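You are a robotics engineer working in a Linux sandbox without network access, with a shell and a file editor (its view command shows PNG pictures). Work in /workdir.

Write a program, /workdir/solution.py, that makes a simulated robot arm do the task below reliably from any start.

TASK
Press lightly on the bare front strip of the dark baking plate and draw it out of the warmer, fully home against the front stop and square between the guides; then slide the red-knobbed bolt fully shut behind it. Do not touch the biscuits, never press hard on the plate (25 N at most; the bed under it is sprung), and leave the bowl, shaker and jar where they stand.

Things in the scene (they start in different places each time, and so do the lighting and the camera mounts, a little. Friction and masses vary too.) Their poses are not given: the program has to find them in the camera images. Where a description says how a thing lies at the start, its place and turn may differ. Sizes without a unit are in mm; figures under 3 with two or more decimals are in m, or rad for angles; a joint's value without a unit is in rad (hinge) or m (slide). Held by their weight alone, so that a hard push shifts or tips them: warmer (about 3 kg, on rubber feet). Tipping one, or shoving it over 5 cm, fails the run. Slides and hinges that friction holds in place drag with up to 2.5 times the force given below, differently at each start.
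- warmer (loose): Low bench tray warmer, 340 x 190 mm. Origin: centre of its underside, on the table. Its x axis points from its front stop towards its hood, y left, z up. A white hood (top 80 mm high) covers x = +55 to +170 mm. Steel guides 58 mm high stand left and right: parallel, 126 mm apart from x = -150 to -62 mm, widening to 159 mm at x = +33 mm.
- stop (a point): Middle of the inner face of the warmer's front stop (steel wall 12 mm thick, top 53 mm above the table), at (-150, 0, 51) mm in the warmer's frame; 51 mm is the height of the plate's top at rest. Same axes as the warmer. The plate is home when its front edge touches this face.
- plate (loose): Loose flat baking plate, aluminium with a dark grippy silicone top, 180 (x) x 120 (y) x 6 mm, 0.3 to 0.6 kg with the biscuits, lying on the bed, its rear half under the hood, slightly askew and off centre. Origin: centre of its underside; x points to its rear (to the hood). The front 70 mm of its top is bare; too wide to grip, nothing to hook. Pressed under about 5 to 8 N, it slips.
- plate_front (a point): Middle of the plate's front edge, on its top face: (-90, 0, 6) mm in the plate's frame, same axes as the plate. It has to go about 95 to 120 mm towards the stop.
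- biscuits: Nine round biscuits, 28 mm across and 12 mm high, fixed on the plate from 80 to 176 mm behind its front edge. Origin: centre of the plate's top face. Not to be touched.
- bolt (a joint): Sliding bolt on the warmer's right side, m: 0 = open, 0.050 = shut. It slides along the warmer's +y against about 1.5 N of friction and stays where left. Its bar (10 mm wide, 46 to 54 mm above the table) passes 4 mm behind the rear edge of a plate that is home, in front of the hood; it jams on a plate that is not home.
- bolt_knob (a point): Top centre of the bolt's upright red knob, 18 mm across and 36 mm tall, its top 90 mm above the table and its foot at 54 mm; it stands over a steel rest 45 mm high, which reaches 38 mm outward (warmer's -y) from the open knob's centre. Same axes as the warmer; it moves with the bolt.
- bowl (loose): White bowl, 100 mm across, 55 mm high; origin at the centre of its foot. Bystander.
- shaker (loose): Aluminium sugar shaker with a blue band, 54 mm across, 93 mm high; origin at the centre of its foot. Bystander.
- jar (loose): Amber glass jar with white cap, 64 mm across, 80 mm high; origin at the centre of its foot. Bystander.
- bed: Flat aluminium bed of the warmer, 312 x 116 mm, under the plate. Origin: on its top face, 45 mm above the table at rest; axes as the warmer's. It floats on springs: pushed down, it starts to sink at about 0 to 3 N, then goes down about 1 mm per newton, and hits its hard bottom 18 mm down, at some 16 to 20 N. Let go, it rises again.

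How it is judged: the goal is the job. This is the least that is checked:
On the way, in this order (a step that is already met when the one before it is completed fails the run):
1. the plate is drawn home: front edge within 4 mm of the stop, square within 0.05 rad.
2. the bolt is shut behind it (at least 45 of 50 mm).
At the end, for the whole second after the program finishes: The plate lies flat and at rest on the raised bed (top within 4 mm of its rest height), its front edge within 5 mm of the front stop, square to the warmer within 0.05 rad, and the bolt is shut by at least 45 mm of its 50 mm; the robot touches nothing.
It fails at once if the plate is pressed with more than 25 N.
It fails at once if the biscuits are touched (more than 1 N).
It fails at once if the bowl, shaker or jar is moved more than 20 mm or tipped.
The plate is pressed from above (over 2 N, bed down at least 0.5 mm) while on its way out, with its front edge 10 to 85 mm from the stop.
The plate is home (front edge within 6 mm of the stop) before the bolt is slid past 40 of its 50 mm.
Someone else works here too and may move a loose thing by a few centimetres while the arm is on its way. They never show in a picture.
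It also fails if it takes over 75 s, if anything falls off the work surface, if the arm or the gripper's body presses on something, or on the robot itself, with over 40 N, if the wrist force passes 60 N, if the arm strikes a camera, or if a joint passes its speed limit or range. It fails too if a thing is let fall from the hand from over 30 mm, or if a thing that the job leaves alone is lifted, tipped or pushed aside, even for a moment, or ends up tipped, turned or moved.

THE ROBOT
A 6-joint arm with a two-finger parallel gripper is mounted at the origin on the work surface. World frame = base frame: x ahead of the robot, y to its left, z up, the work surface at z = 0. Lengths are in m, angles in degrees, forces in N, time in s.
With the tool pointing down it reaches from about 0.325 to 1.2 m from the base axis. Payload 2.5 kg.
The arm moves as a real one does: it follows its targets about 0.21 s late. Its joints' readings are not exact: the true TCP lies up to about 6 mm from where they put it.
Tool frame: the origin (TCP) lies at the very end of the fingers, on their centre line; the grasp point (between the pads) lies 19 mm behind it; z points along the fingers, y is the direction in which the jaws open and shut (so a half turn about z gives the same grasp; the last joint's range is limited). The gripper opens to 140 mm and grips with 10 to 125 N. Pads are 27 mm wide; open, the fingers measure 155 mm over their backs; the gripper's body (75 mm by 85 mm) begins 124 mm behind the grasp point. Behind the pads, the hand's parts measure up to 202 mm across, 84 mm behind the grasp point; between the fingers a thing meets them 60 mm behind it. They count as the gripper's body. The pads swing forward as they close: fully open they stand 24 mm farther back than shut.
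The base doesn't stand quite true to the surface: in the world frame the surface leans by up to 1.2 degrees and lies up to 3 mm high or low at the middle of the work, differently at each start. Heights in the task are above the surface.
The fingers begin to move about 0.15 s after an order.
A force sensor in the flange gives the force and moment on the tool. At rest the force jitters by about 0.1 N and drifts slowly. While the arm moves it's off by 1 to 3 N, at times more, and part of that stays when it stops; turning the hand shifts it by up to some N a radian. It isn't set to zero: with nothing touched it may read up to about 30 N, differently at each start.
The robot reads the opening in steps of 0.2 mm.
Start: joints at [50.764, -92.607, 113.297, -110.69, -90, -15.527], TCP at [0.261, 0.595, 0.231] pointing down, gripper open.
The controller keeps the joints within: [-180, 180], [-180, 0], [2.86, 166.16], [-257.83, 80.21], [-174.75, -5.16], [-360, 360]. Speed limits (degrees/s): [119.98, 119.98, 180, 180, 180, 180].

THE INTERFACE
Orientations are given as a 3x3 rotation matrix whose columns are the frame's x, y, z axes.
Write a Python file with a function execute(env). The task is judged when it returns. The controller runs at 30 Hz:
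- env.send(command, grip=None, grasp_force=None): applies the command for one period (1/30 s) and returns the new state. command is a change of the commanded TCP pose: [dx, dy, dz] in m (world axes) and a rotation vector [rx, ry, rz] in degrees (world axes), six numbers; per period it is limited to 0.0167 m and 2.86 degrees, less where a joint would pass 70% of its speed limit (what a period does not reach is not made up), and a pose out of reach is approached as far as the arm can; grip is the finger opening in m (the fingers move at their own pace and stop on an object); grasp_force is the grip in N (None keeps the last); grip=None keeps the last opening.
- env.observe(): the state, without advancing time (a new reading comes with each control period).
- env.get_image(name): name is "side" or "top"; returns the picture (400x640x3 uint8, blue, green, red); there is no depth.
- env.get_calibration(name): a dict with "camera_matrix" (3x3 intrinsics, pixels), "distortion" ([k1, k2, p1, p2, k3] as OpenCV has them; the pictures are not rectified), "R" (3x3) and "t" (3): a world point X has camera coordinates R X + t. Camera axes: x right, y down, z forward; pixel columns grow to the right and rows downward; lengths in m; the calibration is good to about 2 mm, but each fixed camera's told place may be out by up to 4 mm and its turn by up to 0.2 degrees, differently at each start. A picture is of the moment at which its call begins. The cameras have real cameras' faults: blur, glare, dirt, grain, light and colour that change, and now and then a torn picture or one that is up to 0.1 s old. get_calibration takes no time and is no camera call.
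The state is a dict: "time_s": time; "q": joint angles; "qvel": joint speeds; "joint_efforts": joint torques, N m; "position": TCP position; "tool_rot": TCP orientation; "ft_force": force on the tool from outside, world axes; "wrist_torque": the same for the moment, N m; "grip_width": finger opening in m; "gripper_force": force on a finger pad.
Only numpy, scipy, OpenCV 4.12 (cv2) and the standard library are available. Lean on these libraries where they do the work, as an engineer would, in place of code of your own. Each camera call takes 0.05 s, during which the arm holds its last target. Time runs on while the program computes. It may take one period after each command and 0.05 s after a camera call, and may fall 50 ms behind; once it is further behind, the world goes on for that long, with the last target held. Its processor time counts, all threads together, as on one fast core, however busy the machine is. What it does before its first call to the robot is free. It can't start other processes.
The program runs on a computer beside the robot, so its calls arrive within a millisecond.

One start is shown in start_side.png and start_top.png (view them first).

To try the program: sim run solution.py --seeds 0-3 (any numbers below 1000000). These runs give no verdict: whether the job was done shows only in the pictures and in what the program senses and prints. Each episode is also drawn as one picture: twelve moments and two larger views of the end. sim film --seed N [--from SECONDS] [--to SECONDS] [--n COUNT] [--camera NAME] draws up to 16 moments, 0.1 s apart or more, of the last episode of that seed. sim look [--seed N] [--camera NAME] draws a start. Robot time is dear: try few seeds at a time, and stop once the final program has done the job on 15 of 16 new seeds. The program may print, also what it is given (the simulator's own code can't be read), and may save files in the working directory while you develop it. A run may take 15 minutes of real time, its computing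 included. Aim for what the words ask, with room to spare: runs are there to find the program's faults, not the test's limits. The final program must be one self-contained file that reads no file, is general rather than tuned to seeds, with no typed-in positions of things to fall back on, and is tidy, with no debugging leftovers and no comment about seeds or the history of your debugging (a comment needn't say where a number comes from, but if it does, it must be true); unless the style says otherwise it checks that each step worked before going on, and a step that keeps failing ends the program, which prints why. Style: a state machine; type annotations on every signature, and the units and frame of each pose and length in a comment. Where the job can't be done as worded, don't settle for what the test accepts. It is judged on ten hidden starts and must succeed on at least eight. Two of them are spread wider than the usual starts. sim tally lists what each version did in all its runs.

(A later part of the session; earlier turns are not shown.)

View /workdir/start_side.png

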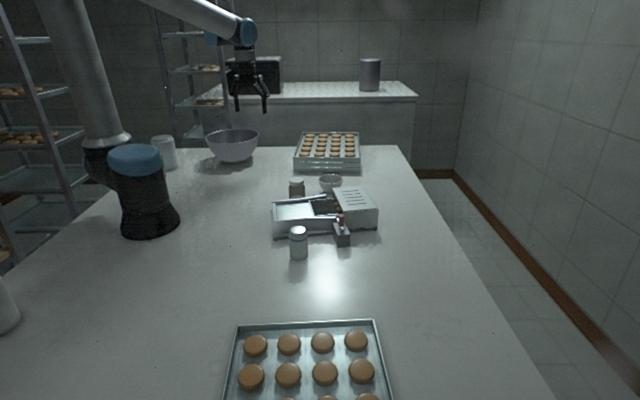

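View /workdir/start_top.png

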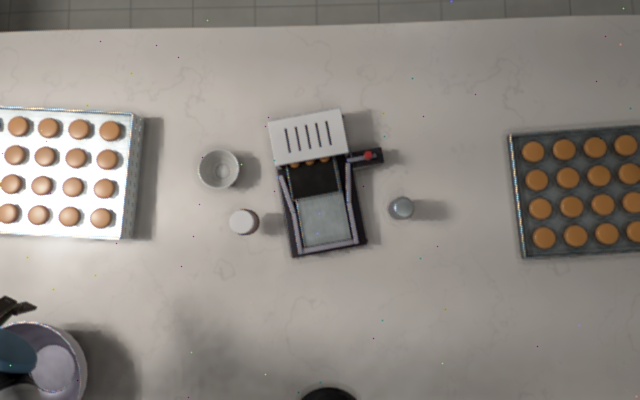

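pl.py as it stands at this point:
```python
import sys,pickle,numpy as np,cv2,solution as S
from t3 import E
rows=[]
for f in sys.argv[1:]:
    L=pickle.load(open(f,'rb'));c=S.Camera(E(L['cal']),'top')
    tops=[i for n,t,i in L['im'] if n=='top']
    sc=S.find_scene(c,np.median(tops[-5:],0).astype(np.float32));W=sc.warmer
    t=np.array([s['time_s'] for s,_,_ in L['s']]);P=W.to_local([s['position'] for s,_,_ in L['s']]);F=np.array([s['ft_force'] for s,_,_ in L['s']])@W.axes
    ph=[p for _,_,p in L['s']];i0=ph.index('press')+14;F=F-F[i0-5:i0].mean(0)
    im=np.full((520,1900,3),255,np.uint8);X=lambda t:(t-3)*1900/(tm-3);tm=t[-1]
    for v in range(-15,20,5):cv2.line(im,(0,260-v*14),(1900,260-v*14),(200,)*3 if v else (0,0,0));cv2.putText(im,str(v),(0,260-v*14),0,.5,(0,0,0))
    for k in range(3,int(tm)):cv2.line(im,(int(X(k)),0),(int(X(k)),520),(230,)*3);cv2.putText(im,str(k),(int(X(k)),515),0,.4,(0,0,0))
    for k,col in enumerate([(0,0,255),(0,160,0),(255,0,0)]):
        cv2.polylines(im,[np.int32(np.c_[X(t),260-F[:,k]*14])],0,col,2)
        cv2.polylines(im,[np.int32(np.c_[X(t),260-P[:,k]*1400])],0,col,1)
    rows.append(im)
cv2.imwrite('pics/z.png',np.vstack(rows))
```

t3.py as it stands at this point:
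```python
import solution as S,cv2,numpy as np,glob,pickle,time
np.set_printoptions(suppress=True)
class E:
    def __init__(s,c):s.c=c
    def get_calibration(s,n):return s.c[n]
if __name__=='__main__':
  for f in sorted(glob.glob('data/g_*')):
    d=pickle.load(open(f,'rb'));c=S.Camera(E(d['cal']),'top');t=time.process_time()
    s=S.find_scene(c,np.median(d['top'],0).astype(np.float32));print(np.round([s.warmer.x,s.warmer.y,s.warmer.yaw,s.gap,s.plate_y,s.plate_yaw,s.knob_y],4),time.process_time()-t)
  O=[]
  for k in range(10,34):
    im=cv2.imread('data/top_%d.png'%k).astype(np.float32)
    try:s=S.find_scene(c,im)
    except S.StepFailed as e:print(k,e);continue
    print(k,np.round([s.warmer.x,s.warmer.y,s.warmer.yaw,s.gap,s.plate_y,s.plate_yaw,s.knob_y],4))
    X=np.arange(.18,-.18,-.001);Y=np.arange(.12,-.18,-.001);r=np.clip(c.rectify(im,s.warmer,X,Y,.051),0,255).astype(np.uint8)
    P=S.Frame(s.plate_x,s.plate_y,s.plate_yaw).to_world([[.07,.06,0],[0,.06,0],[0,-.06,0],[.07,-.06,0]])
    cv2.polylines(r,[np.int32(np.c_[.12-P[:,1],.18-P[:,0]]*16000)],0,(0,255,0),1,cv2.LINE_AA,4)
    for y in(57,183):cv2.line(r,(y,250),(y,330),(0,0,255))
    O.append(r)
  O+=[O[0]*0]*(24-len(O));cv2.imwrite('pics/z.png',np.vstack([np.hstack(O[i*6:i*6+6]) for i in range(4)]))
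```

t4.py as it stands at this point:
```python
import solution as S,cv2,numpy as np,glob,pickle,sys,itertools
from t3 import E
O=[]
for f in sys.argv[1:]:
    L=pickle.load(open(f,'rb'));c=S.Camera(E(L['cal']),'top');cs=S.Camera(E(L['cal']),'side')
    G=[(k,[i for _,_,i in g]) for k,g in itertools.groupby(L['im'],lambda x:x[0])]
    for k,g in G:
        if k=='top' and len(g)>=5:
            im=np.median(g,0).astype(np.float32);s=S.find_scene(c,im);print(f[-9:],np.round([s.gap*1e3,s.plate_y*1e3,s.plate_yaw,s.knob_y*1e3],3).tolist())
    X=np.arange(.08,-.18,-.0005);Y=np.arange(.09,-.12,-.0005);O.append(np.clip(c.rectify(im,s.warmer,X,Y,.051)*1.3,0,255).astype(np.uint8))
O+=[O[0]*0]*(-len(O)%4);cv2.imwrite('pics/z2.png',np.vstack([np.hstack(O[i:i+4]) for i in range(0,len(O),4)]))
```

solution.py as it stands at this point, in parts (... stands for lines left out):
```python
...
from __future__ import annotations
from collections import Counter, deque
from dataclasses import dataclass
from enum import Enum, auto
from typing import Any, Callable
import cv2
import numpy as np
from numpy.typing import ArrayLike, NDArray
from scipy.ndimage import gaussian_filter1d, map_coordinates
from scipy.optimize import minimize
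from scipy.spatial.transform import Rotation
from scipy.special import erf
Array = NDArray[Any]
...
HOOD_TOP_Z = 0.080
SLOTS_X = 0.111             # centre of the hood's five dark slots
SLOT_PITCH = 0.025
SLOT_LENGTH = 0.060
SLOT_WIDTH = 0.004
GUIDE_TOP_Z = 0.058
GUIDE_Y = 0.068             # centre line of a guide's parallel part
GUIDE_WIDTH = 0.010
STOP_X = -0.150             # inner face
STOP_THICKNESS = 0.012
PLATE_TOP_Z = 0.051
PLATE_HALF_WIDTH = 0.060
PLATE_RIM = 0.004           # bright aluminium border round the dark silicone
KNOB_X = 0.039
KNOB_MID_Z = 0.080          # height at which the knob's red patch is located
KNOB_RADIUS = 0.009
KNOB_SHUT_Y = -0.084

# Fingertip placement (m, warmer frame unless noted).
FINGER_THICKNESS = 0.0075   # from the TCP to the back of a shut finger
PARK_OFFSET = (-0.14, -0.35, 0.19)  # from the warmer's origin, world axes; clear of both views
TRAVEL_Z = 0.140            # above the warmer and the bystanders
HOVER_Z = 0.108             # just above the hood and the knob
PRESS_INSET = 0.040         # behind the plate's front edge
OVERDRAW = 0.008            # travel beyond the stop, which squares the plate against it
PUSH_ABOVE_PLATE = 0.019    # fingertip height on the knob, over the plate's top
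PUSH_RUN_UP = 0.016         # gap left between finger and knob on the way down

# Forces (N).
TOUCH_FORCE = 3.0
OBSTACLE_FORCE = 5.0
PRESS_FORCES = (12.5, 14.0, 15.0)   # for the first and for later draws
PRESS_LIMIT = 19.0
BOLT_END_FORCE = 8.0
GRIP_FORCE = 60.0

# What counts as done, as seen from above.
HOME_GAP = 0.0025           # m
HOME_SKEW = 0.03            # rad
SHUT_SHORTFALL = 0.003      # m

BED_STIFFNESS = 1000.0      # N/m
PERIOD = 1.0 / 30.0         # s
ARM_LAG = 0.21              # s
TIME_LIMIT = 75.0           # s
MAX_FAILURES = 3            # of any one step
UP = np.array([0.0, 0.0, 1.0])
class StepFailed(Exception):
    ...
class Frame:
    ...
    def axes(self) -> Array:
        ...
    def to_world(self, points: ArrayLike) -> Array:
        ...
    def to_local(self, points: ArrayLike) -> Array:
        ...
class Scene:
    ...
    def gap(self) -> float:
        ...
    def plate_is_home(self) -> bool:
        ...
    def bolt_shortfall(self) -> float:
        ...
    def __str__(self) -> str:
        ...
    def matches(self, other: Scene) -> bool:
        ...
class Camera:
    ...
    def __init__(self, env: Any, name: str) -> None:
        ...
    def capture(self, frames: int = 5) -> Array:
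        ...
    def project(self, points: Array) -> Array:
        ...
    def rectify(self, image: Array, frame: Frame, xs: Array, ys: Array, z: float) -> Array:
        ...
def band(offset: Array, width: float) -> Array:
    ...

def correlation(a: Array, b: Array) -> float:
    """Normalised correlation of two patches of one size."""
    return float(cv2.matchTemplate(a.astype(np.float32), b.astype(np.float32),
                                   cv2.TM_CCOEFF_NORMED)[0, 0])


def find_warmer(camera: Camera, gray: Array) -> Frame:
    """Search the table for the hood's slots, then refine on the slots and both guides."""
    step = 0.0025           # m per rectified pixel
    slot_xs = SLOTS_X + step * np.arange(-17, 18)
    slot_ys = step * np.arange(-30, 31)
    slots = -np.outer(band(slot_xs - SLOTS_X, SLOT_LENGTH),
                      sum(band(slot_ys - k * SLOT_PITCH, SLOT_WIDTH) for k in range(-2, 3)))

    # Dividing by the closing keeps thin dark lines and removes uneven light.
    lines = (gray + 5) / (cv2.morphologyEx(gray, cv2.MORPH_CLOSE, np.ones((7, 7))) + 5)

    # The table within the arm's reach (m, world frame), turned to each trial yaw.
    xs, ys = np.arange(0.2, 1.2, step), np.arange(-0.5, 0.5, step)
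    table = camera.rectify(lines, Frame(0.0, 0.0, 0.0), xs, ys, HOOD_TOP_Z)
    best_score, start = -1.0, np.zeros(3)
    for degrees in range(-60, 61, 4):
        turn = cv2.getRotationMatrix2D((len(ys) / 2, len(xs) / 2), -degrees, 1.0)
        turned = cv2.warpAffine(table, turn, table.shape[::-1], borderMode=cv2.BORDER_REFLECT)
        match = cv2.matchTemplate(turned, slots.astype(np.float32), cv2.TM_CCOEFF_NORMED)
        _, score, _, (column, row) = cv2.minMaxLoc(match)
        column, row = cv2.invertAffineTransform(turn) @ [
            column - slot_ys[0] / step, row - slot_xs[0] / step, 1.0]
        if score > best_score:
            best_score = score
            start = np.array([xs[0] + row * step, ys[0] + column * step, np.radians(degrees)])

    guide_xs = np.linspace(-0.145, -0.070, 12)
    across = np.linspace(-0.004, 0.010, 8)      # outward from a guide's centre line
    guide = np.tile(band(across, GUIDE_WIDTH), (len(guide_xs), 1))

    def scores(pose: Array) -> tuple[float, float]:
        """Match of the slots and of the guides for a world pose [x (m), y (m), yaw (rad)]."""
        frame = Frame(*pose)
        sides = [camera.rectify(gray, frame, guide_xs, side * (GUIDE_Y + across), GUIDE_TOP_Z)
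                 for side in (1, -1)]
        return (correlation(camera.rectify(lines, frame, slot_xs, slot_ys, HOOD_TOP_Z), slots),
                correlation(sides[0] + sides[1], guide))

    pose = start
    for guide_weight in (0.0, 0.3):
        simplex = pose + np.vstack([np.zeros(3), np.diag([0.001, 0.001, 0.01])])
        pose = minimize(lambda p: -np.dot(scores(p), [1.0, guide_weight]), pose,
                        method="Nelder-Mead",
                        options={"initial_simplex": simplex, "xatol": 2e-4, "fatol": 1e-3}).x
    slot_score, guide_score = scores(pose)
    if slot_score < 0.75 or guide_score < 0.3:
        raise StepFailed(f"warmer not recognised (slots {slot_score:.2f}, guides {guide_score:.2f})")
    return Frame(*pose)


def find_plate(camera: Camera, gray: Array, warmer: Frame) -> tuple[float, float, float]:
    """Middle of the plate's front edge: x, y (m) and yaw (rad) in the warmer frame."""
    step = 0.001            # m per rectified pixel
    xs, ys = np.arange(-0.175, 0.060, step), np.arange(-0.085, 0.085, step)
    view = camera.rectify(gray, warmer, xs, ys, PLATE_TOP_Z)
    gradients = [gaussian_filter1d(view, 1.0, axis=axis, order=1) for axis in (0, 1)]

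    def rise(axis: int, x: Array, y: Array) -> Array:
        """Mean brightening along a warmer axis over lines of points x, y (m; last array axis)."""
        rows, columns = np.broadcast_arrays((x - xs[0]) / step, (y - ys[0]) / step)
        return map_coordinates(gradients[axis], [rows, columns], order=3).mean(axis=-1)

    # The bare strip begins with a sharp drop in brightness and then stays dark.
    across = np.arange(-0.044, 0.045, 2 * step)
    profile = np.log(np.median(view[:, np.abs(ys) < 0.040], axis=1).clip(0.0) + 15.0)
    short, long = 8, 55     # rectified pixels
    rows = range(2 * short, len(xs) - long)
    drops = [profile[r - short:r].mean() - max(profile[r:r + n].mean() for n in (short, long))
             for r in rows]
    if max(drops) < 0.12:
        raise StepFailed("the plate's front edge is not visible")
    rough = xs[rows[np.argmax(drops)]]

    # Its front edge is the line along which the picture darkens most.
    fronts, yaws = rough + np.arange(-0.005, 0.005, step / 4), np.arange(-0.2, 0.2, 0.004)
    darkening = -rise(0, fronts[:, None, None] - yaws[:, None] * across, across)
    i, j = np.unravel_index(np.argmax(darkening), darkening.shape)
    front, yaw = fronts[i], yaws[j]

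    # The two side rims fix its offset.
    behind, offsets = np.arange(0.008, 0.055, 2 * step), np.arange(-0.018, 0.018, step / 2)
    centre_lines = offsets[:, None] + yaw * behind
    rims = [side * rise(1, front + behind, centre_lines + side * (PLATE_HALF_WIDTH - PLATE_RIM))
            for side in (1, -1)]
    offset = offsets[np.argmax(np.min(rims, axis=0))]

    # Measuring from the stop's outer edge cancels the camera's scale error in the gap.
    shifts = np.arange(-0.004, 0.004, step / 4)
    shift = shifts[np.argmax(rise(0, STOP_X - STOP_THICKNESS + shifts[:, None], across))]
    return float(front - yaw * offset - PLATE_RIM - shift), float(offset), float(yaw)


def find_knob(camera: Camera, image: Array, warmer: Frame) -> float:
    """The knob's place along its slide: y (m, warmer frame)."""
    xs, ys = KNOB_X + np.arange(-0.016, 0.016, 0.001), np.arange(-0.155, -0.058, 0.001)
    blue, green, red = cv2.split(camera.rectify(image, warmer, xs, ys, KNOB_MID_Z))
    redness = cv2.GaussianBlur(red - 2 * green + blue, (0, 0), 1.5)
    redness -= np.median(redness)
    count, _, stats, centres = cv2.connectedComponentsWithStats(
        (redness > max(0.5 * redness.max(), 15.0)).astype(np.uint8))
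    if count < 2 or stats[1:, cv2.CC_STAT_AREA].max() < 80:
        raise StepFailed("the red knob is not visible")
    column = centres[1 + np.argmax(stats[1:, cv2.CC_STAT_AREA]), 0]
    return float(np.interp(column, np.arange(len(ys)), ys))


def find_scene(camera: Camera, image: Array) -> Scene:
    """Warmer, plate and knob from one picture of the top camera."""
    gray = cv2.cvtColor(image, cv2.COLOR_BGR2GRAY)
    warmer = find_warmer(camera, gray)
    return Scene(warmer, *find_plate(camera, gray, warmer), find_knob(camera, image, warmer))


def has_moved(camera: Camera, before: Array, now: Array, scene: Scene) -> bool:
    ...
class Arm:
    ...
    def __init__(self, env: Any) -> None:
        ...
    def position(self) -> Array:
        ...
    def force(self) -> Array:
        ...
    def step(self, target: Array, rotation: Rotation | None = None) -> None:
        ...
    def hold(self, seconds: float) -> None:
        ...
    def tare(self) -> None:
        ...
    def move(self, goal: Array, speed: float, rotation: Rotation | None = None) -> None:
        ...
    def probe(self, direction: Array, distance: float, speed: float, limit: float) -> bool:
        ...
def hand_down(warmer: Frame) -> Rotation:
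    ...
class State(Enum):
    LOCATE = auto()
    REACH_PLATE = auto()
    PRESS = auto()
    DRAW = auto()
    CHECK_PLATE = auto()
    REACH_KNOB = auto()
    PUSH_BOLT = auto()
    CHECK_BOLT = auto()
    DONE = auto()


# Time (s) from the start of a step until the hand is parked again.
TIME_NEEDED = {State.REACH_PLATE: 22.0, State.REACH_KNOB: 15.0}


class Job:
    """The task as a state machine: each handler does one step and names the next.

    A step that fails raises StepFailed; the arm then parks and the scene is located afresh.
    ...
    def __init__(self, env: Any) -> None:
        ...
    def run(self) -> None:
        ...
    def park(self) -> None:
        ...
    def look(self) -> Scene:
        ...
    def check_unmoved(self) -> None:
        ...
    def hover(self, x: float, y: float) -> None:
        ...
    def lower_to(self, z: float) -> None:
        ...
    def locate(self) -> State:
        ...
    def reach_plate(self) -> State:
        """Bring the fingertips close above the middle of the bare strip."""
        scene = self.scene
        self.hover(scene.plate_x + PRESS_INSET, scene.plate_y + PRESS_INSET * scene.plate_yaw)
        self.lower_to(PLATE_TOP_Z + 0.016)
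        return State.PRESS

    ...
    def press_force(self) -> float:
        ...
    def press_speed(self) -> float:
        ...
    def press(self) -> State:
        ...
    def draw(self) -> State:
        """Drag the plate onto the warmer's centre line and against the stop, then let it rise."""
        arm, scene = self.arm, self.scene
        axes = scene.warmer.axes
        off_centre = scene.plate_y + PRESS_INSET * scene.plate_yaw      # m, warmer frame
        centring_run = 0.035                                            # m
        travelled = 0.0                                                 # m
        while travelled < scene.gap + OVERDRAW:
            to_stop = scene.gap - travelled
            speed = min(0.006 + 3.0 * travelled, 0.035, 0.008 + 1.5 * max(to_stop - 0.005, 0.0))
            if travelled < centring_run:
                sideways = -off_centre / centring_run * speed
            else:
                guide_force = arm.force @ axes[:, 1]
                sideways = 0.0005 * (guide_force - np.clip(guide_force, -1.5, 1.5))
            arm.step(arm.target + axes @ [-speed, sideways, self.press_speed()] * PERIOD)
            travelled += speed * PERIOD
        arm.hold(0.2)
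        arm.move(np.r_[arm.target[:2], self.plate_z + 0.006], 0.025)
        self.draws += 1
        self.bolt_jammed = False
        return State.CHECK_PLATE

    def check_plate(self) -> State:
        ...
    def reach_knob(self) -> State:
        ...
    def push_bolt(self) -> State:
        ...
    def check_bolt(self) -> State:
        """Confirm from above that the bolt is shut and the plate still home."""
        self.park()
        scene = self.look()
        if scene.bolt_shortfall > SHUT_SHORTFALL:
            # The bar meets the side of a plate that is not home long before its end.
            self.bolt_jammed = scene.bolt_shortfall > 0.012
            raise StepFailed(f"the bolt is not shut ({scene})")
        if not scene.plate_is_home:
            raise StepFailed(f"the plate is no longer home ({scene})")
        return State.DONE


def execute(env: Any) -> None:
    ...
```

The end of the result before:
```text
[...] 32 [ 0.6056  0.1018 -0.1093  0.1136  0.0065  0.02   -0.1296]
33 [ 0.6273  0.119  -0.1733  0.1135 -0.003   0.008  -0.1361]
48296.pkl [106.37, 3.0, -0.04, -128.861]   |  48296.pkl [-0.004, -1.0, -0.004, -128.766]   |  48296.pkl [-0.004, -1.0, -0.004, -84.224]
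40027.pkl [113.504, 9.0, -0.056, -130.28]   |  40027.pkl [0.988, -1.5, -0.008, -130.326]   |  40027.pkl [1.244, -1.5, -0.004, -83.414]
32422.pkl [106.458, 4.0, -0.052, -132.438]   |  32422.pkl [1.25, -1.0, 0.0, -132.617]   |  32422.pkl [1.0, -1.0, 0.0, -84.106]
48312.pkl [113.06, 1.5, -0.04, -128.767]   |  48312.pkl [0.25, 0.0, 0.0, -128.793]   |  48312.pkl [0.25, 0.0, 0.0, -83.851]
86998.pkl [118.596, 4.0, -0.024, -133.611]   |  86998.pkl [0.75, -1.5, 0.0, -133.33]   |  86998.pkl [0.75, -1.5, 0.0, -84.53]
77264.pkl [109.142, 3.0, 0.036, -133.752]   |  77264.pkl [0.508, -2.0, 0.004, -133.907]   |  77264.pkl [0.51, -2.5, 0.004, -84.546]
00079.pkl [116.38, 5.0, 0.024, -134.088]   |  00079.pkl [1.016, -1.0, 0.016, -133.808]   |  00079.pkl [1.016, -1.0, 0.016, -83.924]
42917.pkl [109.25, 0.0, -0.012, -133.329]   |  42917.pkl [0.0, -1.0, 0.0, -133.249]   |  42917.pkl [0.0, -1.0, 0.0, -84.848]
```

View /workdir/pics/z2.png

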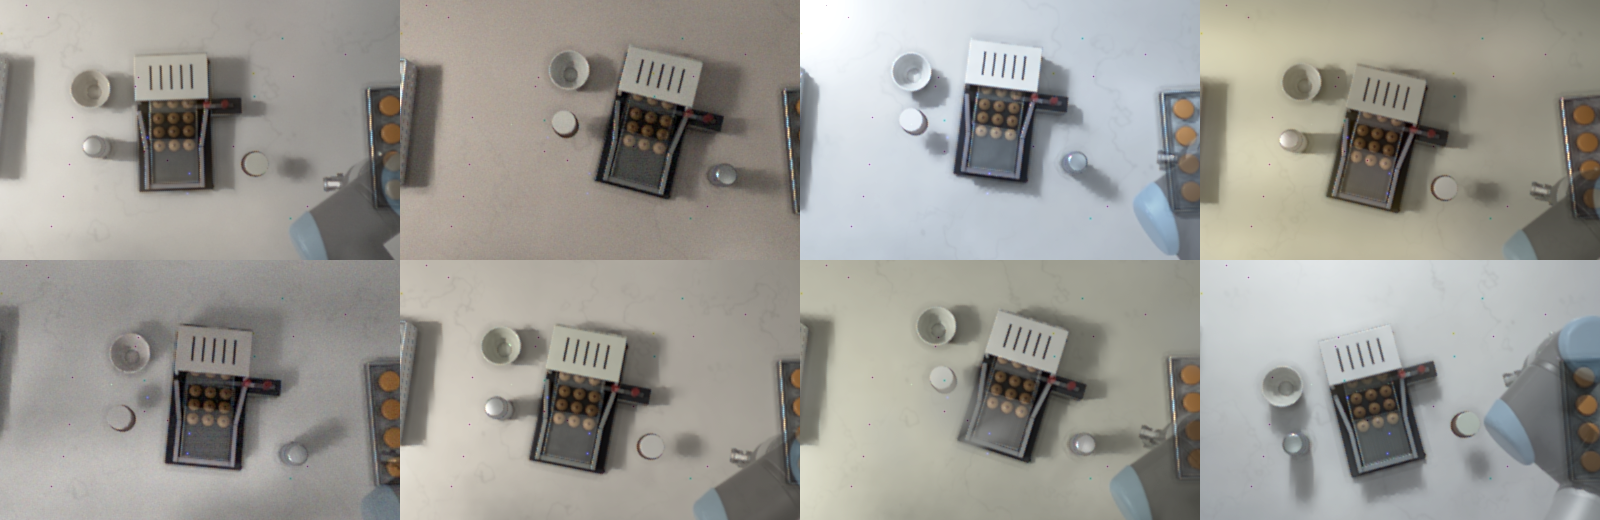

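```bash
cd /workdir; mv data/r_* old/; cat solution.py - rec.txt > devA.py <<'E'

_cap=Camera.capture
def cap(self,frames=5):
    im=_cap(self,frames)
    if self.env.observe()['time_s']<1.0:
        im=np.roll(im,(-10,-6) if self.name=='top' else (-2,7),axis=(0,1))
    return im
Camera.capture=cap
E
cat solution.py - rec.txt > devB.py <<'E'

_d=Job.draw;_c=Job.check_plate
def d(self):
    global OVERDRAW
    OVERDRAW=-0.010 if self.draws==0 else 0.008
    return _d(self)
def c(self):
    try: return _c(self)
    except StepFailed as e:
        if self.draws>1: raise
        print('ignored:',e); return State.REACH_KNOB
Job.draw=d;Job.check_plate=c
E
sim run devA.py --seeds 8; sim run devB.py --seeds 9; python3 pl.py data/r_*
cat > t6.py <<'E'
import solution as S,cv2,numpy as np,glob,pickle,itertools
from t3 import E
for f in sorted(glob.glob('old/r_*'))[2:]:
    L=pickle.load(open(f,'rb'));c=S.Camera(E(L['cal']),'top');cs=S.Camera(E(L['cal']),'side')
    sd=[i for n,t,i in L['im'] if n=='side'];tp=[i for n,t,i in L['im'] if n=='top'];m=lambda g:np.median(g,0).astype(np.float32)
    s=S.find_scene(c,m(tp[:5]));a,b=m(sd[:3]),m(sd[3:6]);r=[]
    for dx,dy in[(0,0),(.01,0),(-.02,0),(0,.015),(0,-.015),(0,.025),(0,-.025),(.04,.04)]:
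        p=cs.project(s.warmer.to_world([[0,0,.05],[dx,dy,.05]]));M=np.c_[np.eye(2),p[1]-p[0]]
        r.append(int(S.has_moved(cs,a,cv2.warpAffine(b,M,(640,400)),s)))
    print(r)
E
python3 t6.py
```

View /workdir/pics/z.png

```text
seed 8: ran (43.27 s, 0.77 s of it while the program computed)
  peaks (forces smoothed over 0.04 s; joint_speed as a share of its limit): {'wrist_N': 17.08, 'joint_speed': 0.43}
  printed:
    Warmer at (0.612, 0.063) m, turned 0.18 rad; plate 117.3 mm from the stop and -0.016 rad askew, bolt 49.4 mm from shut.
    REACH_PLATE failed: something seems to have been moved.
    Warmer at (0.587, 0.048) m, turned 0.18 rad; plate 116.8 mm from the stop and -0.016 rad askew, bolt 49.2 mm from shut.
    REACH_PLATE failed: something seems to have been moved.
    Warmer at (0.587, 0.048) m, turned 0.18 rad; plate 116.8 mm from the stop and -0.016 rad askew, bolt 49.1 mm from shut.
    Done: plate 0.5 mm from the stop and 0.008 rad askew, bolt 0.9 mm from shut.
    /workdir/data/r_16934210667.pkl
seed 8 drawn, picture: /workdir/pics/film_13_8.png
1 run
seed 9: ran (59.33 s, 0.98 s of it while the program computed)
  peaks (forces smoothed over 0.04 s; joint_speed as a share of its limit): {'wrist_N': 20.22, 'joint_speed': 0.41}
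  printed:
    Warmer at (0.608, 0.068) m, turned 0.17 rad; plate 114.6 mm from the stop and 0.044 rad askew, bolt 45.9 mm from shut.
    ignored: the plate is not home (plate 11.9 mm from the stop and 0.044 rad askew, bolt 46.3 mm from shut)
    CHECK_BOLT failed: the bolt is not shut (plate 11.0 mm from the stop and 0.084 rad askew, bolt 13.8 mm from shut).
    Warmer at (0.608, 0.068) m, turned 0.17 rad; plate 11.0 mm from the stop and 0.084 rad askew, bolt 14.2 mm from shut.
    REACH_KNOB failed: something seems to have been moved.
    Warmer at (0.608, 0.068) m, turned 0.17 rad; plate -3.5 mm from the stop and -0.004 rad askew, bolt 14.4 mm from shut.
    Done: plate -3.5 mm from the stop and 0.000 rad askew, bolt 0.1 mm from shut.
    /workdir/data/r_17121636775.pkl
seed 9 drawn, picture: /workdir/pics/film_14_9.png
1 run
[0, 1, 1, 1, 1, 1, 1, 1]
[0, 1, 1, 1, 1, 1, 1, 1]
[0, 1, 1, 1, 1, 1, 1, 1]
[0, 1, 1, 1, 1, 1, 1, 1]
[0, 1, 1, 1, 1, 1, 1, 1]
[0, 1, 1, 1, 1, 1, 1, 1]
```

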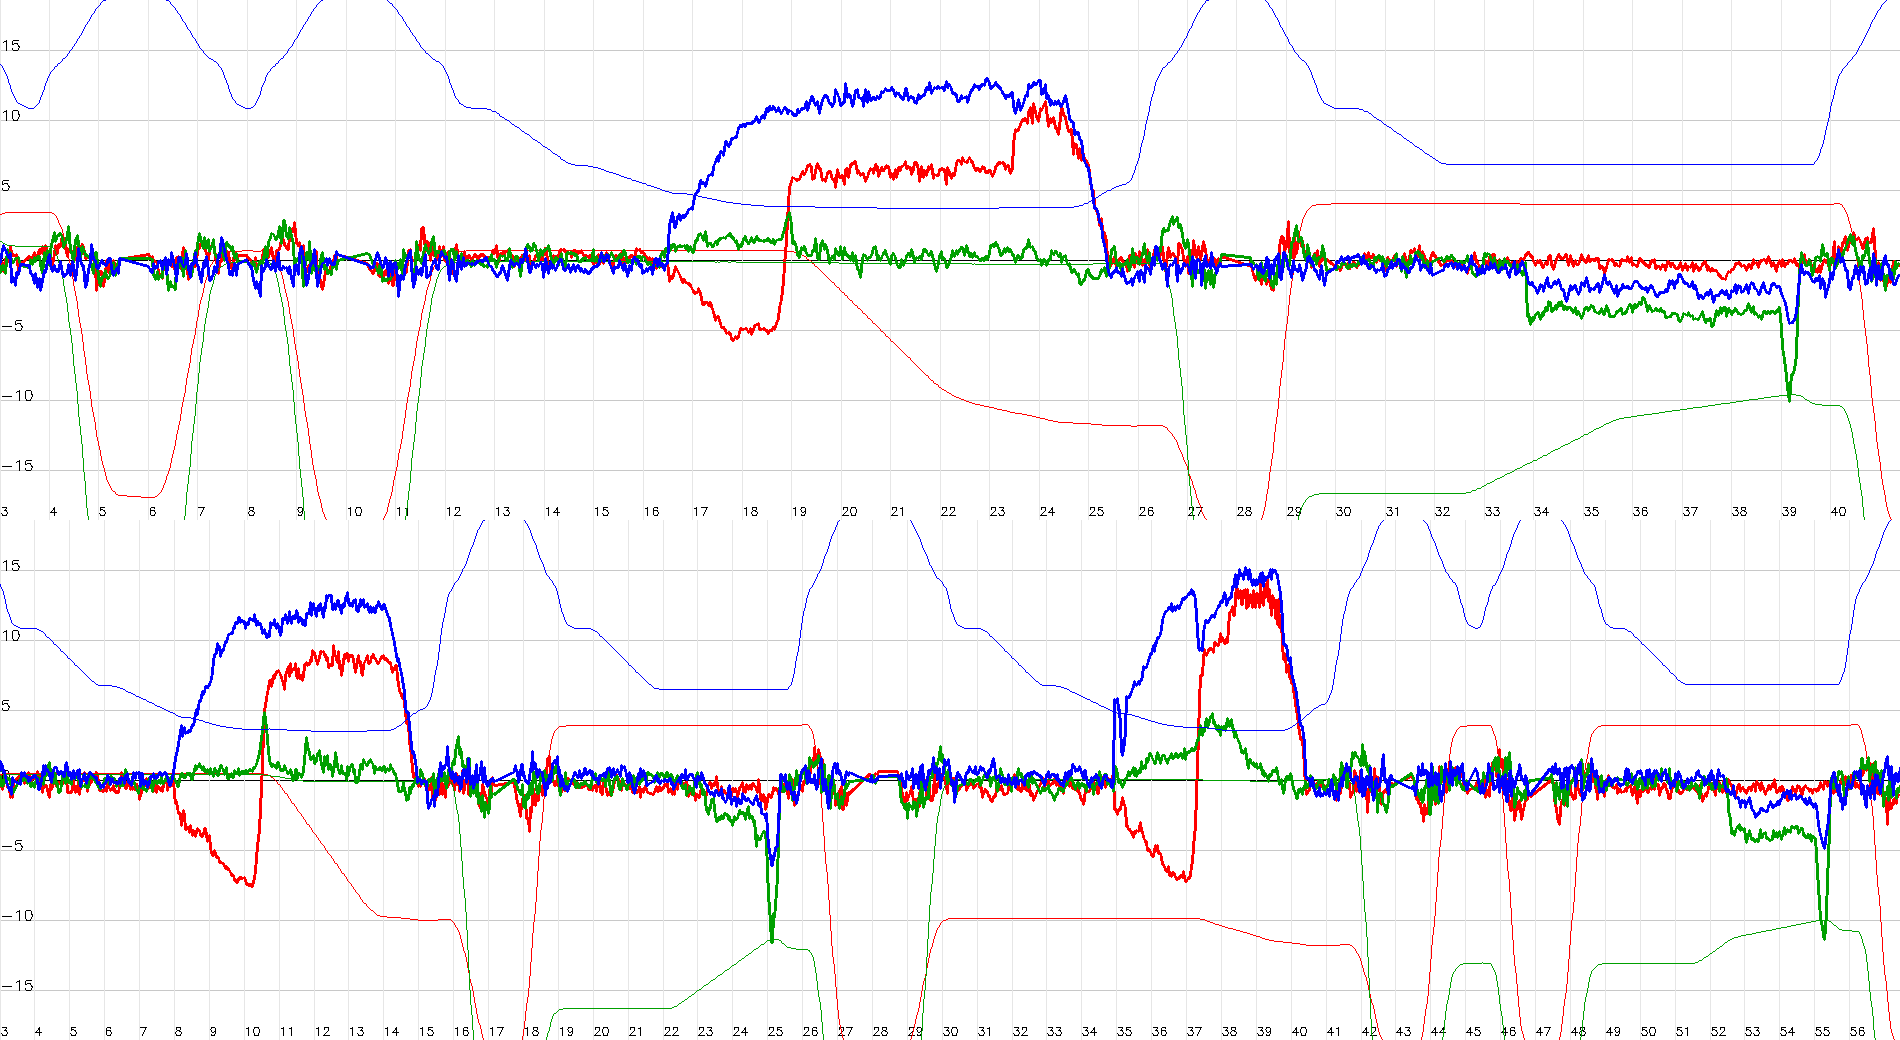

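```bash
cd /workdir; python3 t4.py data/r_*; cat > t7.py <<'E'
import solution as S,cv2,numpy as np,glob,pickle,itertools
from t3 import E
R=[]
for f in sorted(glob.glob('data/r_*')):
    L=pickle.load(open(f,'rb'));c=S.Camera(E(L['cal']),'top');cs=S.Camera(E(L['cal']),'side');m=lambda g:np.median(g,0).astype(np.float32)
    I=L['im'];i=0
    while i<len(I):
        sd=m([x[2] for x in I[i:i+3]]);t=I[i][1];i+=3
        if i<len(I) and I[i][0]=='top':
            s=S.find_scene(c,m([x[2] for x in I[i:i+5]]));ref=sd;i+=5
        elif t>5 and S.has_moved(cs,ref,sd,s):
            print(f,t);u,v=cs.project(s.warmer.to_world([[0,0,.05]]))[0].astype(int)
            R.append(np.hstack([cv2.resize(x[v-60:v+60,u-90:u+90],None,fx=4,fy=4) for x in(ref,sd)]))
    g=cv2.cvtColor(m([x[2] for x in I[-5:]]),6);print(c.rectify(g,s.warmer,np.arange(-.176,-.135,.001),np.arange(-.04,.04,.002),.051).mean(1).astype(int))
cv2.imwrite('pics/z.png',np.vstack(R))
E
python3 t7.py
```

View /workdir/pics/z.png

View /workdir/pics/z2.png

```text
10667.pkl [116.758, 0.5, -0.016, -133.177]
10667.pkl [116.758, 0.5, -0.016, -133.222]
10667.pkl [116.758, 0.5, -0.016, -133.117]
10667.pkl [0.5, -1.5, 0.0, -133.152]
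10667.pkl [0.532, -4.0, 0.008, -84.867]
36775.pkl [114.64, 2.5, 0.044, -129.889]
36775.pkl [11.882, -3.0, 0.044, -130.317]
36775.pkl [11.002, -3.0, 0.084, -97.768]
36775.pkl [11.002, -3.0, 0.084, -98.204]
36775.pkl [-3.5, -1.5, 0.0, -98.366]
36775.pkl [-3.506, -1.5, -0.004, -98.36]
36775.pkl [-3.5, -1.5, 0.0, -84.072]
data/r_16934210667.pkl 7.8583
[106 104 101  96  92  86  76  63  47  31  21  18  24  37  53  68  80  86
  89  90  90  89  87  84  80  75  70  66  61  54  44  33  24  17  13  12
  12  12  13  13  13]
data/r_17121636775.pkl 45.1417
[118 115 110 104  98  92  84  73  60  47  37  36  47  68  97 129 156 177
 188 193 195 196 196 194 190 181 166 146 126 112 106 106 107 105 100  91
  81  73  67  64  63]
[ WARN:0@8.566] global loadsave.cpp:1063 imwrite_ Unsupported depth image for selected encoder is fallbacked to CV_8U.
```

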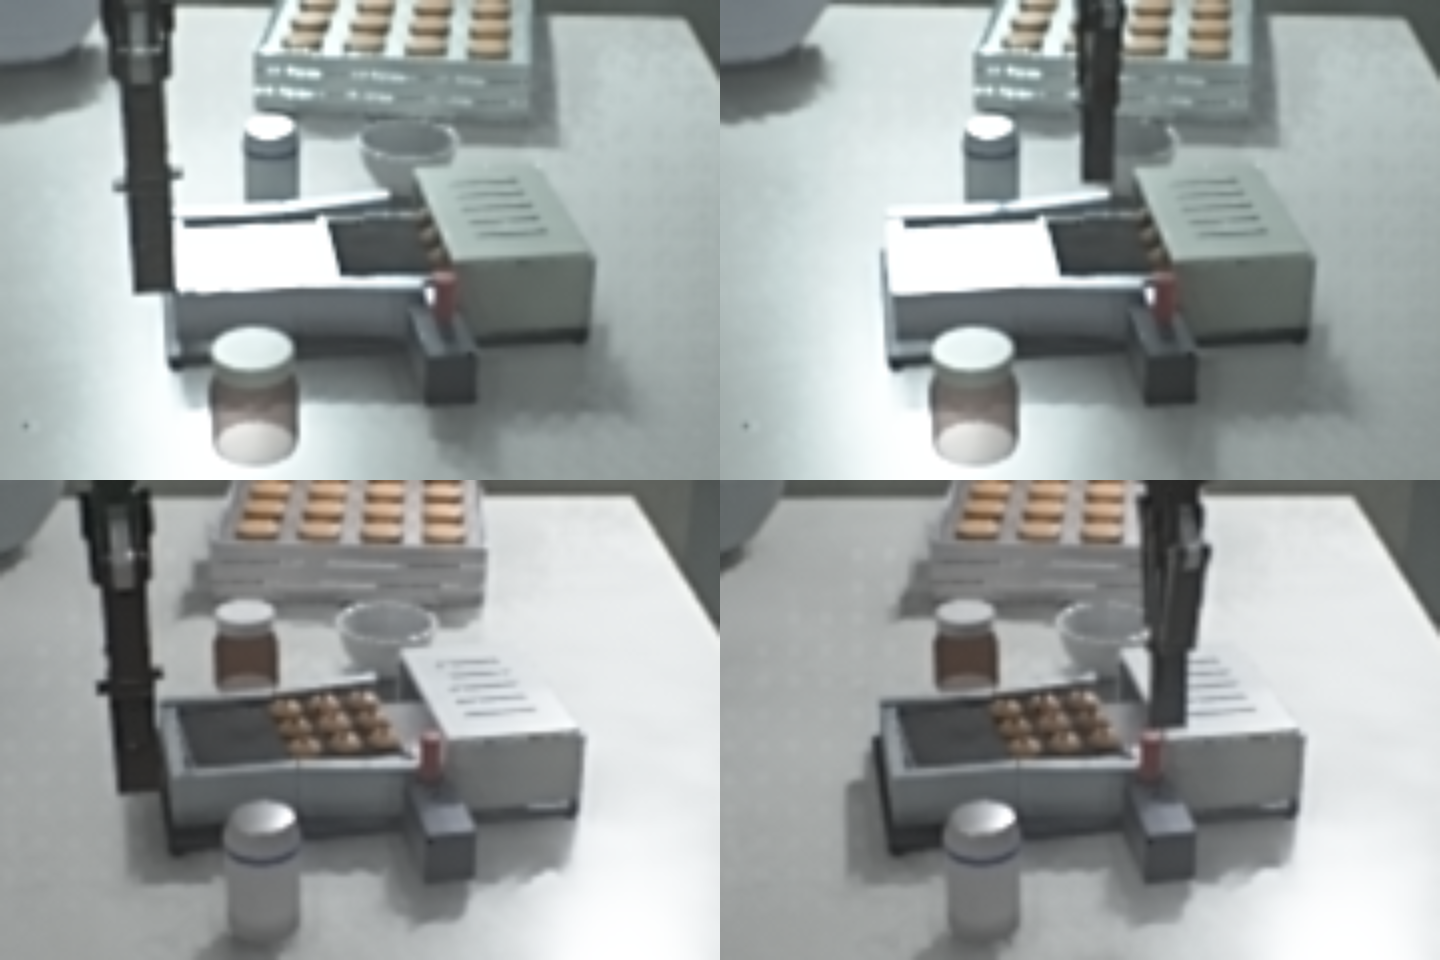

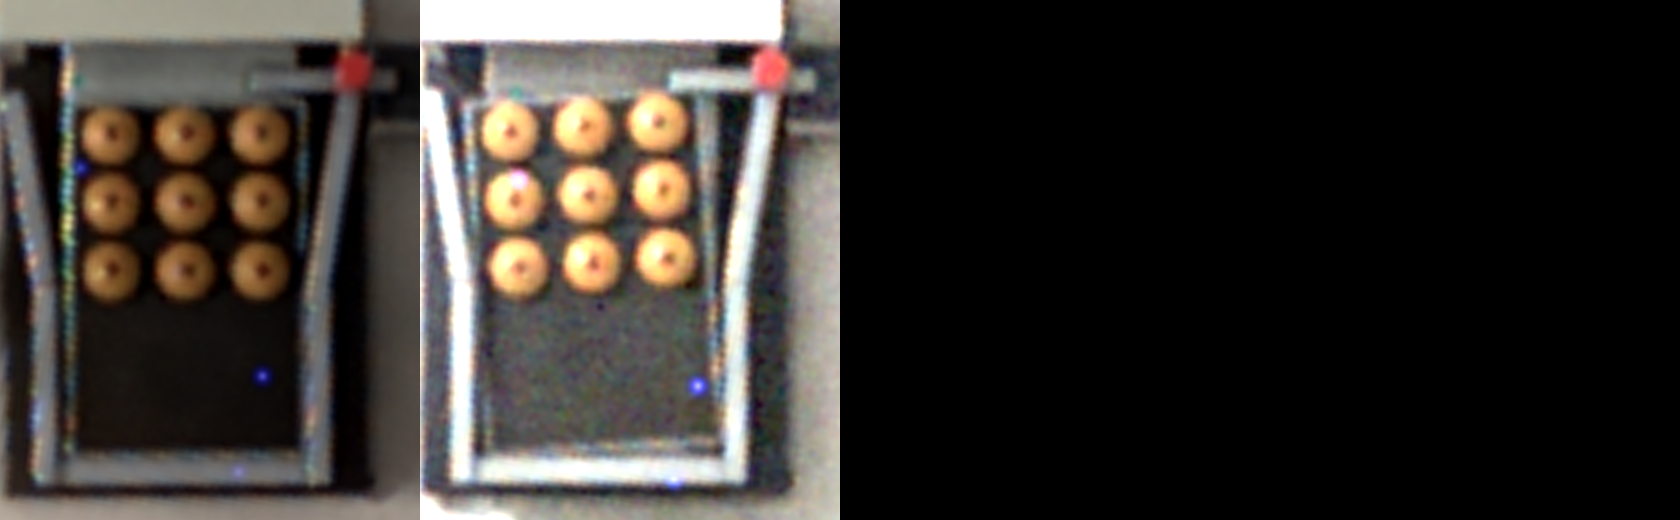

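```bash
cd /workdir; python3 - <<'E'
s=open('solution.py').read()
s=s.replace("STOP_THICKNESS = 0.012\n","")
s=s.replace("KNOB_X = 0.039\n",'''BISCUITS_INSET = 0.128      # from the plate's front edge to the middle biscuit
BISCUIT_PITCH = (0.034, 0.037)  # along x and y
BISCUIT_WIDTH = 0.028
BISCUIT_Z = 0.059           # height at which a biscuit's outline is located
KNOB_X = 0.039
''')
s=s.replace("(-0.14, -0.35, 0.19)","(-0.14, -0.35, 0.31)")
s=s.replace("OVERDRAW = 0.008            # travel beyond the stop, which squares the plate against it\n",'''CENTRING_RUN = 0.035        # first part of the draw, which steers onto the centre line
SQUARING_RUN = 0.045        # last part of the draw, which leans the plate on a guide
OVERDRAW = 0.009            # travel beyond the stop; the fingers slide and seat the plate
''')
s=s.replace("PRESS_LIMIT = 19.0\n","PRESS_LIMIT = 19.0\nGUIDE_FORCE = 2.5\n")
s=s.replace("HOME_SKEW = 0.03 ","HOME_SKEW = 0.025").replace("0.025           # rad","0.025           # rad")
a=s.index("\n    # Measuring from the stop's outer");b=s.index("def find_knob")
s=s[:a]+'''    return float(front - yaw * offset - PLATE_RIM), float(offset), float(yaw)


def refine_plate(camera: Camera, image: Array, warmer: Frame,
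                 plate: tuple[float, float, float]) -> tuple[float, float, float]:
    """Improve find_plate's x, y (m) and yaw (rad, warmer frame) on the nine biscuits.

    Near home the front edge merges with the stop, but all the biscuits are in view.
    """
    blue, _, red = cv2.split(image)
    orange = (red - blue) / (red + blue + 60.0)
    xs, ys = np.arange(-0.052, 0.0521, 0.002), np.arange(-0.054, 0.0541, 0.002)
    biscuits = sum(band(np.hypot(xs[:, None] - i * BISCUIT_PITCH[0], ys - j * BISCUIT_PITCH[1]),
                        BISCUIT_WIDTH) for i in (-1, 0, 1) for j in (-1, 0, 1))

    def score(pose: Array) -> float:
        """Match for the middle biscuit at [x (m), y (m), yaw (rad)] in the warmer frame."""
        frame = Frame(*warmer.to_world([pose[0], pose[1], 0.0])[:2], warmer.yaw + pose[2])
        return correlation(camera.rectify(orange, frame, xs, ys, BISCUIT_Z), biscuits)

    pose = best_pose(score, np.array([plate[0] + BISCUITS_INSET, 0.0, 0.0]), 0.004)
    if score(pose) < 0.6:
        raise StepFailed("the biscuits are not recognised")
    x, y, _ = Frame(*pose).to_world([-BISCUITS_INSET, 0.0, 0.0])
    return float(x), float(y), float(pose[2])


'''+s[b:]
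s=s.replace('''def find_warmer(''','''def best_pose(score: Callable[[Array], float], start: Array, spread: float) -> Array:
    """The pose [x (m), y (m), yaw (rad)] that scores highest, some spread (m) around start."""
    simplex = start + np.vstack([np.zeros(3), spread * np.diag([1.0, 1.0, 10.0])])
    return minimize(lambda pose: -score(pose), start, method="Nelder-Mead",
                    options={"initial_simplex": simplex, "xatol": 2e-4, "fatol": 1e-3}).x


def find_warmer(''')
a=s.index("    pose = start\n");b=s.index("    slot_score, guide_score")
s=s[:a]+'''    pose = best_pose(lambda p: scores(p)[0], start, 0.001)
    pose = best_pose(lambda p: np.dot(scores(p), [1.0, 0.3]), pose, 0.001)
'''+s[b:]
s=s.replace('''    return Scene(warmer, *find_plate(camera, gray, warmer), find_knob(camera, image, warmer))''','''    plate = find_plate(camera, gray, warmer)
    if plate[0] < STOP_X + NEARLY_HOME:
        plate = refine_plate(camera, image, warmer, plate)
    return Scene(warmer, *plate, find_knob(camera, image, warmer))''')
s=s.replace("HOME_GAP = 0.0025 ","NEARLY_HOME = 0.020         # m\nHOME_GAP = 0.0025 ")
s=s.replace('''        """Bring the fingertips close above the middle of the bare strip."""
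        scene = self.scene
        self.hover(scene.plate_x + PRESS_INSET, scene.plate_y + PRESS_INSET * scene.plate_yaw)
''','''        """Bring the fingertips close above the bare strip."""
        scene = self.scene
        y = scene.plate_y + PRESS_INSET * scene.plate_yaw       # m, warmer frame
        if scene.gap < NEARLY_HOME:
            # With no room left to steer, pull on the side of the corner that lags.
            y -= np.clip(0.8 * scene.plate_yaw, -0.030, 0.030)
        self.hover(scene.plate_x + PRESS_INSET, y)
''')
a=s.index('        """Drag the plate onto');b=s.index("            arm.step(arm.target + axes @ [-speed")
s=s[:a]+'''        """Drag the plate between the guides, along one of them to the stop, and let it rise."""
        arm, scene = self.arm, self.scene
        axes = scene.warmer.axes
        off_centre = scene.plate_y + PRESS_INSET * scene.plate_yaw      # m, warmer frame
        guide_side = -1.0 if scene.plate_yaw > 0 else 1.0               # where the front points
        travelled = 0.0                                                 # m
        while travelled < scene.gap + OVERDRAW:
            to_stop = scene.gap - travelled
            speed = min(0.006 + 3.0 * travelled, 0.035, 0.008 + 0.6 * max(to_stop - 0.004, 0.0))
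            if to_stop < SQUARING_RUN:
                shortage = guide_side * GUIDE_FORCE + arm.force @ axes[:, 1]
                sideways = np.clip(0.0015 * shortage, -0.3 * speed, 0.3 * speed)
            else:
                sideways = -off_centre / CENTRING_RUN * speed if travelled < CENTRING_RUN else 0.0
'''+s[b:]
s=s.replace("scene.bolt_shortfall > 0.012","scene.bolt_shortfall > 0.007")
s=s.replace("State.REACH_PLATE: 22.0, State.REACH_KNOB: 15.0","State.REACH_PLATE: 23.0, State.REACH_KNOB: 16.0")
open('solution.py','w').write(s)
E
mv data/r_* old/; python3 t4.py old/r_*|awk '$2+0<50 && length($2)<9'; cat > t8.py <<'E'
import solution as S,cv2,numpy as np,glob,pickle
from t3 import E
for f in sorted(glob.glob('old/r_*')):
    L=pickle.load(open(f,'rb'));c=S.Camera(E(L['cal']),'top');im=np.median([i for n,t,i in L['im'][-5:] if n=='top'] if L['im'][-1][0]=='top' else [i for n,t,i in L['im'] if n=='top'][-4:-1],0).astype(np.float32)
    s=S.find_scene(c,im);b,_,r=cv2.split(im);o=(r-b)/(r+b+60);P=s.warmer.to_world([s.plate_x,s.plate_y,0]);F=S.Frame(P[0],P[1],s.warmer.yaw+s.plate_yaw)
    xs=np.arange(.07,.185,.0005);ys=np.arange(-.058,.058,.0005);v=c.rectify(o,F,xs,ys,S.BISCUIT_Z);n,_,st,ce=cv2.connectedComponentsWithStats((v>(np.percentile(v,90)*.65+.35*np.percentile(v,10))).astype(np.uint8));ce=ce[1:][st[1:,4]>500]
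    print(len(ce),np.sort(70+ce[:,1]/2).round(1),np.sort(-58+ce[:,0]/2).round(1))
E
python3 t8.py
```

```text
00079.pkl [116.13, 5.0, 0.024, -134.088]
00079.pkl [-0.027, -0.605, 0.006, -133.808]
00079.pkl [-0.005, -0.732, 0.007, -83.924]
42917.pkl [110.5, 0.0, -0.012, -133.329]
42917.pkl [1.862, -0.88, -0.003, -133.249]
42917.pkl [1.787, -0.824, -0.004, -84.848]
48296.pkl [107.37, 3.0, -0.04, -128.861]
48296.pkl [0.09, -0.409, -0.007, -128.766]
48296.pkl [0.091, -0.108, -0.009, -84.224]
40027.pkl [0.114, 0.125, -0.009, -130.326]
40027.pkl [0.339, -0.309, -0.007, -83.414]
32422.pkl [0.659, -0.533, 0.0, -132.617]
32422.pkl [0.67, -0.489, -0.0, -84.106]
48312.pkl [114.06, 1.5, -0.04, -128.767]
48312.pkl [0.302, -1.281, 0.011, -128.793]
48312.pkl [0.176, -1.183, 0.009, -83.851]
86998.pkl [-0.577, 0.028, -0.011, -133.33]
86998.pkl [-0.548, 0.318, -0.014, -84.53]
77264.pkl [0.005, -2.14, 0.007, -133.907]
77264.pkl [0.054, -2.577, 0.009, -84.546]
10667.pkl [-0.139, -0.703, -0.005, -133.152]
10667.pkl [-0.396, -2.981, 0.004, -84.867]
36775.pkl [115.14, 2.5, 0.044, -129.889]
36775.pkl [11.784, -2.918, 0.048, -130.317]
36775.pkl [10.881, -3.255, 0.084, -97.768]
36775.pkl [11.244, -3.616, 0.088, -98.204]
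36775.pkl [3.719, -2.756, 0.067, -98.366]
36775.pkl [3.627, -2.702, 0.066, -98.36]
36775.pkl [3.498, -2.743, 0.067, -84.072]
2 [128.  130.7] [-18.2  36.6]
3 [126.1 127.5 127.8] [-36.8   0.2  36.8]
1 [128.4] [-0.9]
3 [126.4 127.6 128.1] [-36.4   0.9  37.2]
3 [127.3 127.8 128.4] [-36.6   0.1  37.1]
1 [127.8] [0.8]
2 [126.8 127.1] [-36.4  19.1]
2 [127.2 127.6] [-36.3  18.7]
3 [127.3 127.9 128.3] [-36.4   0.5  36.8]
4 [109.5 127.6 128.  161.8] [-36.8  -0.2  36.7  37.2]
```

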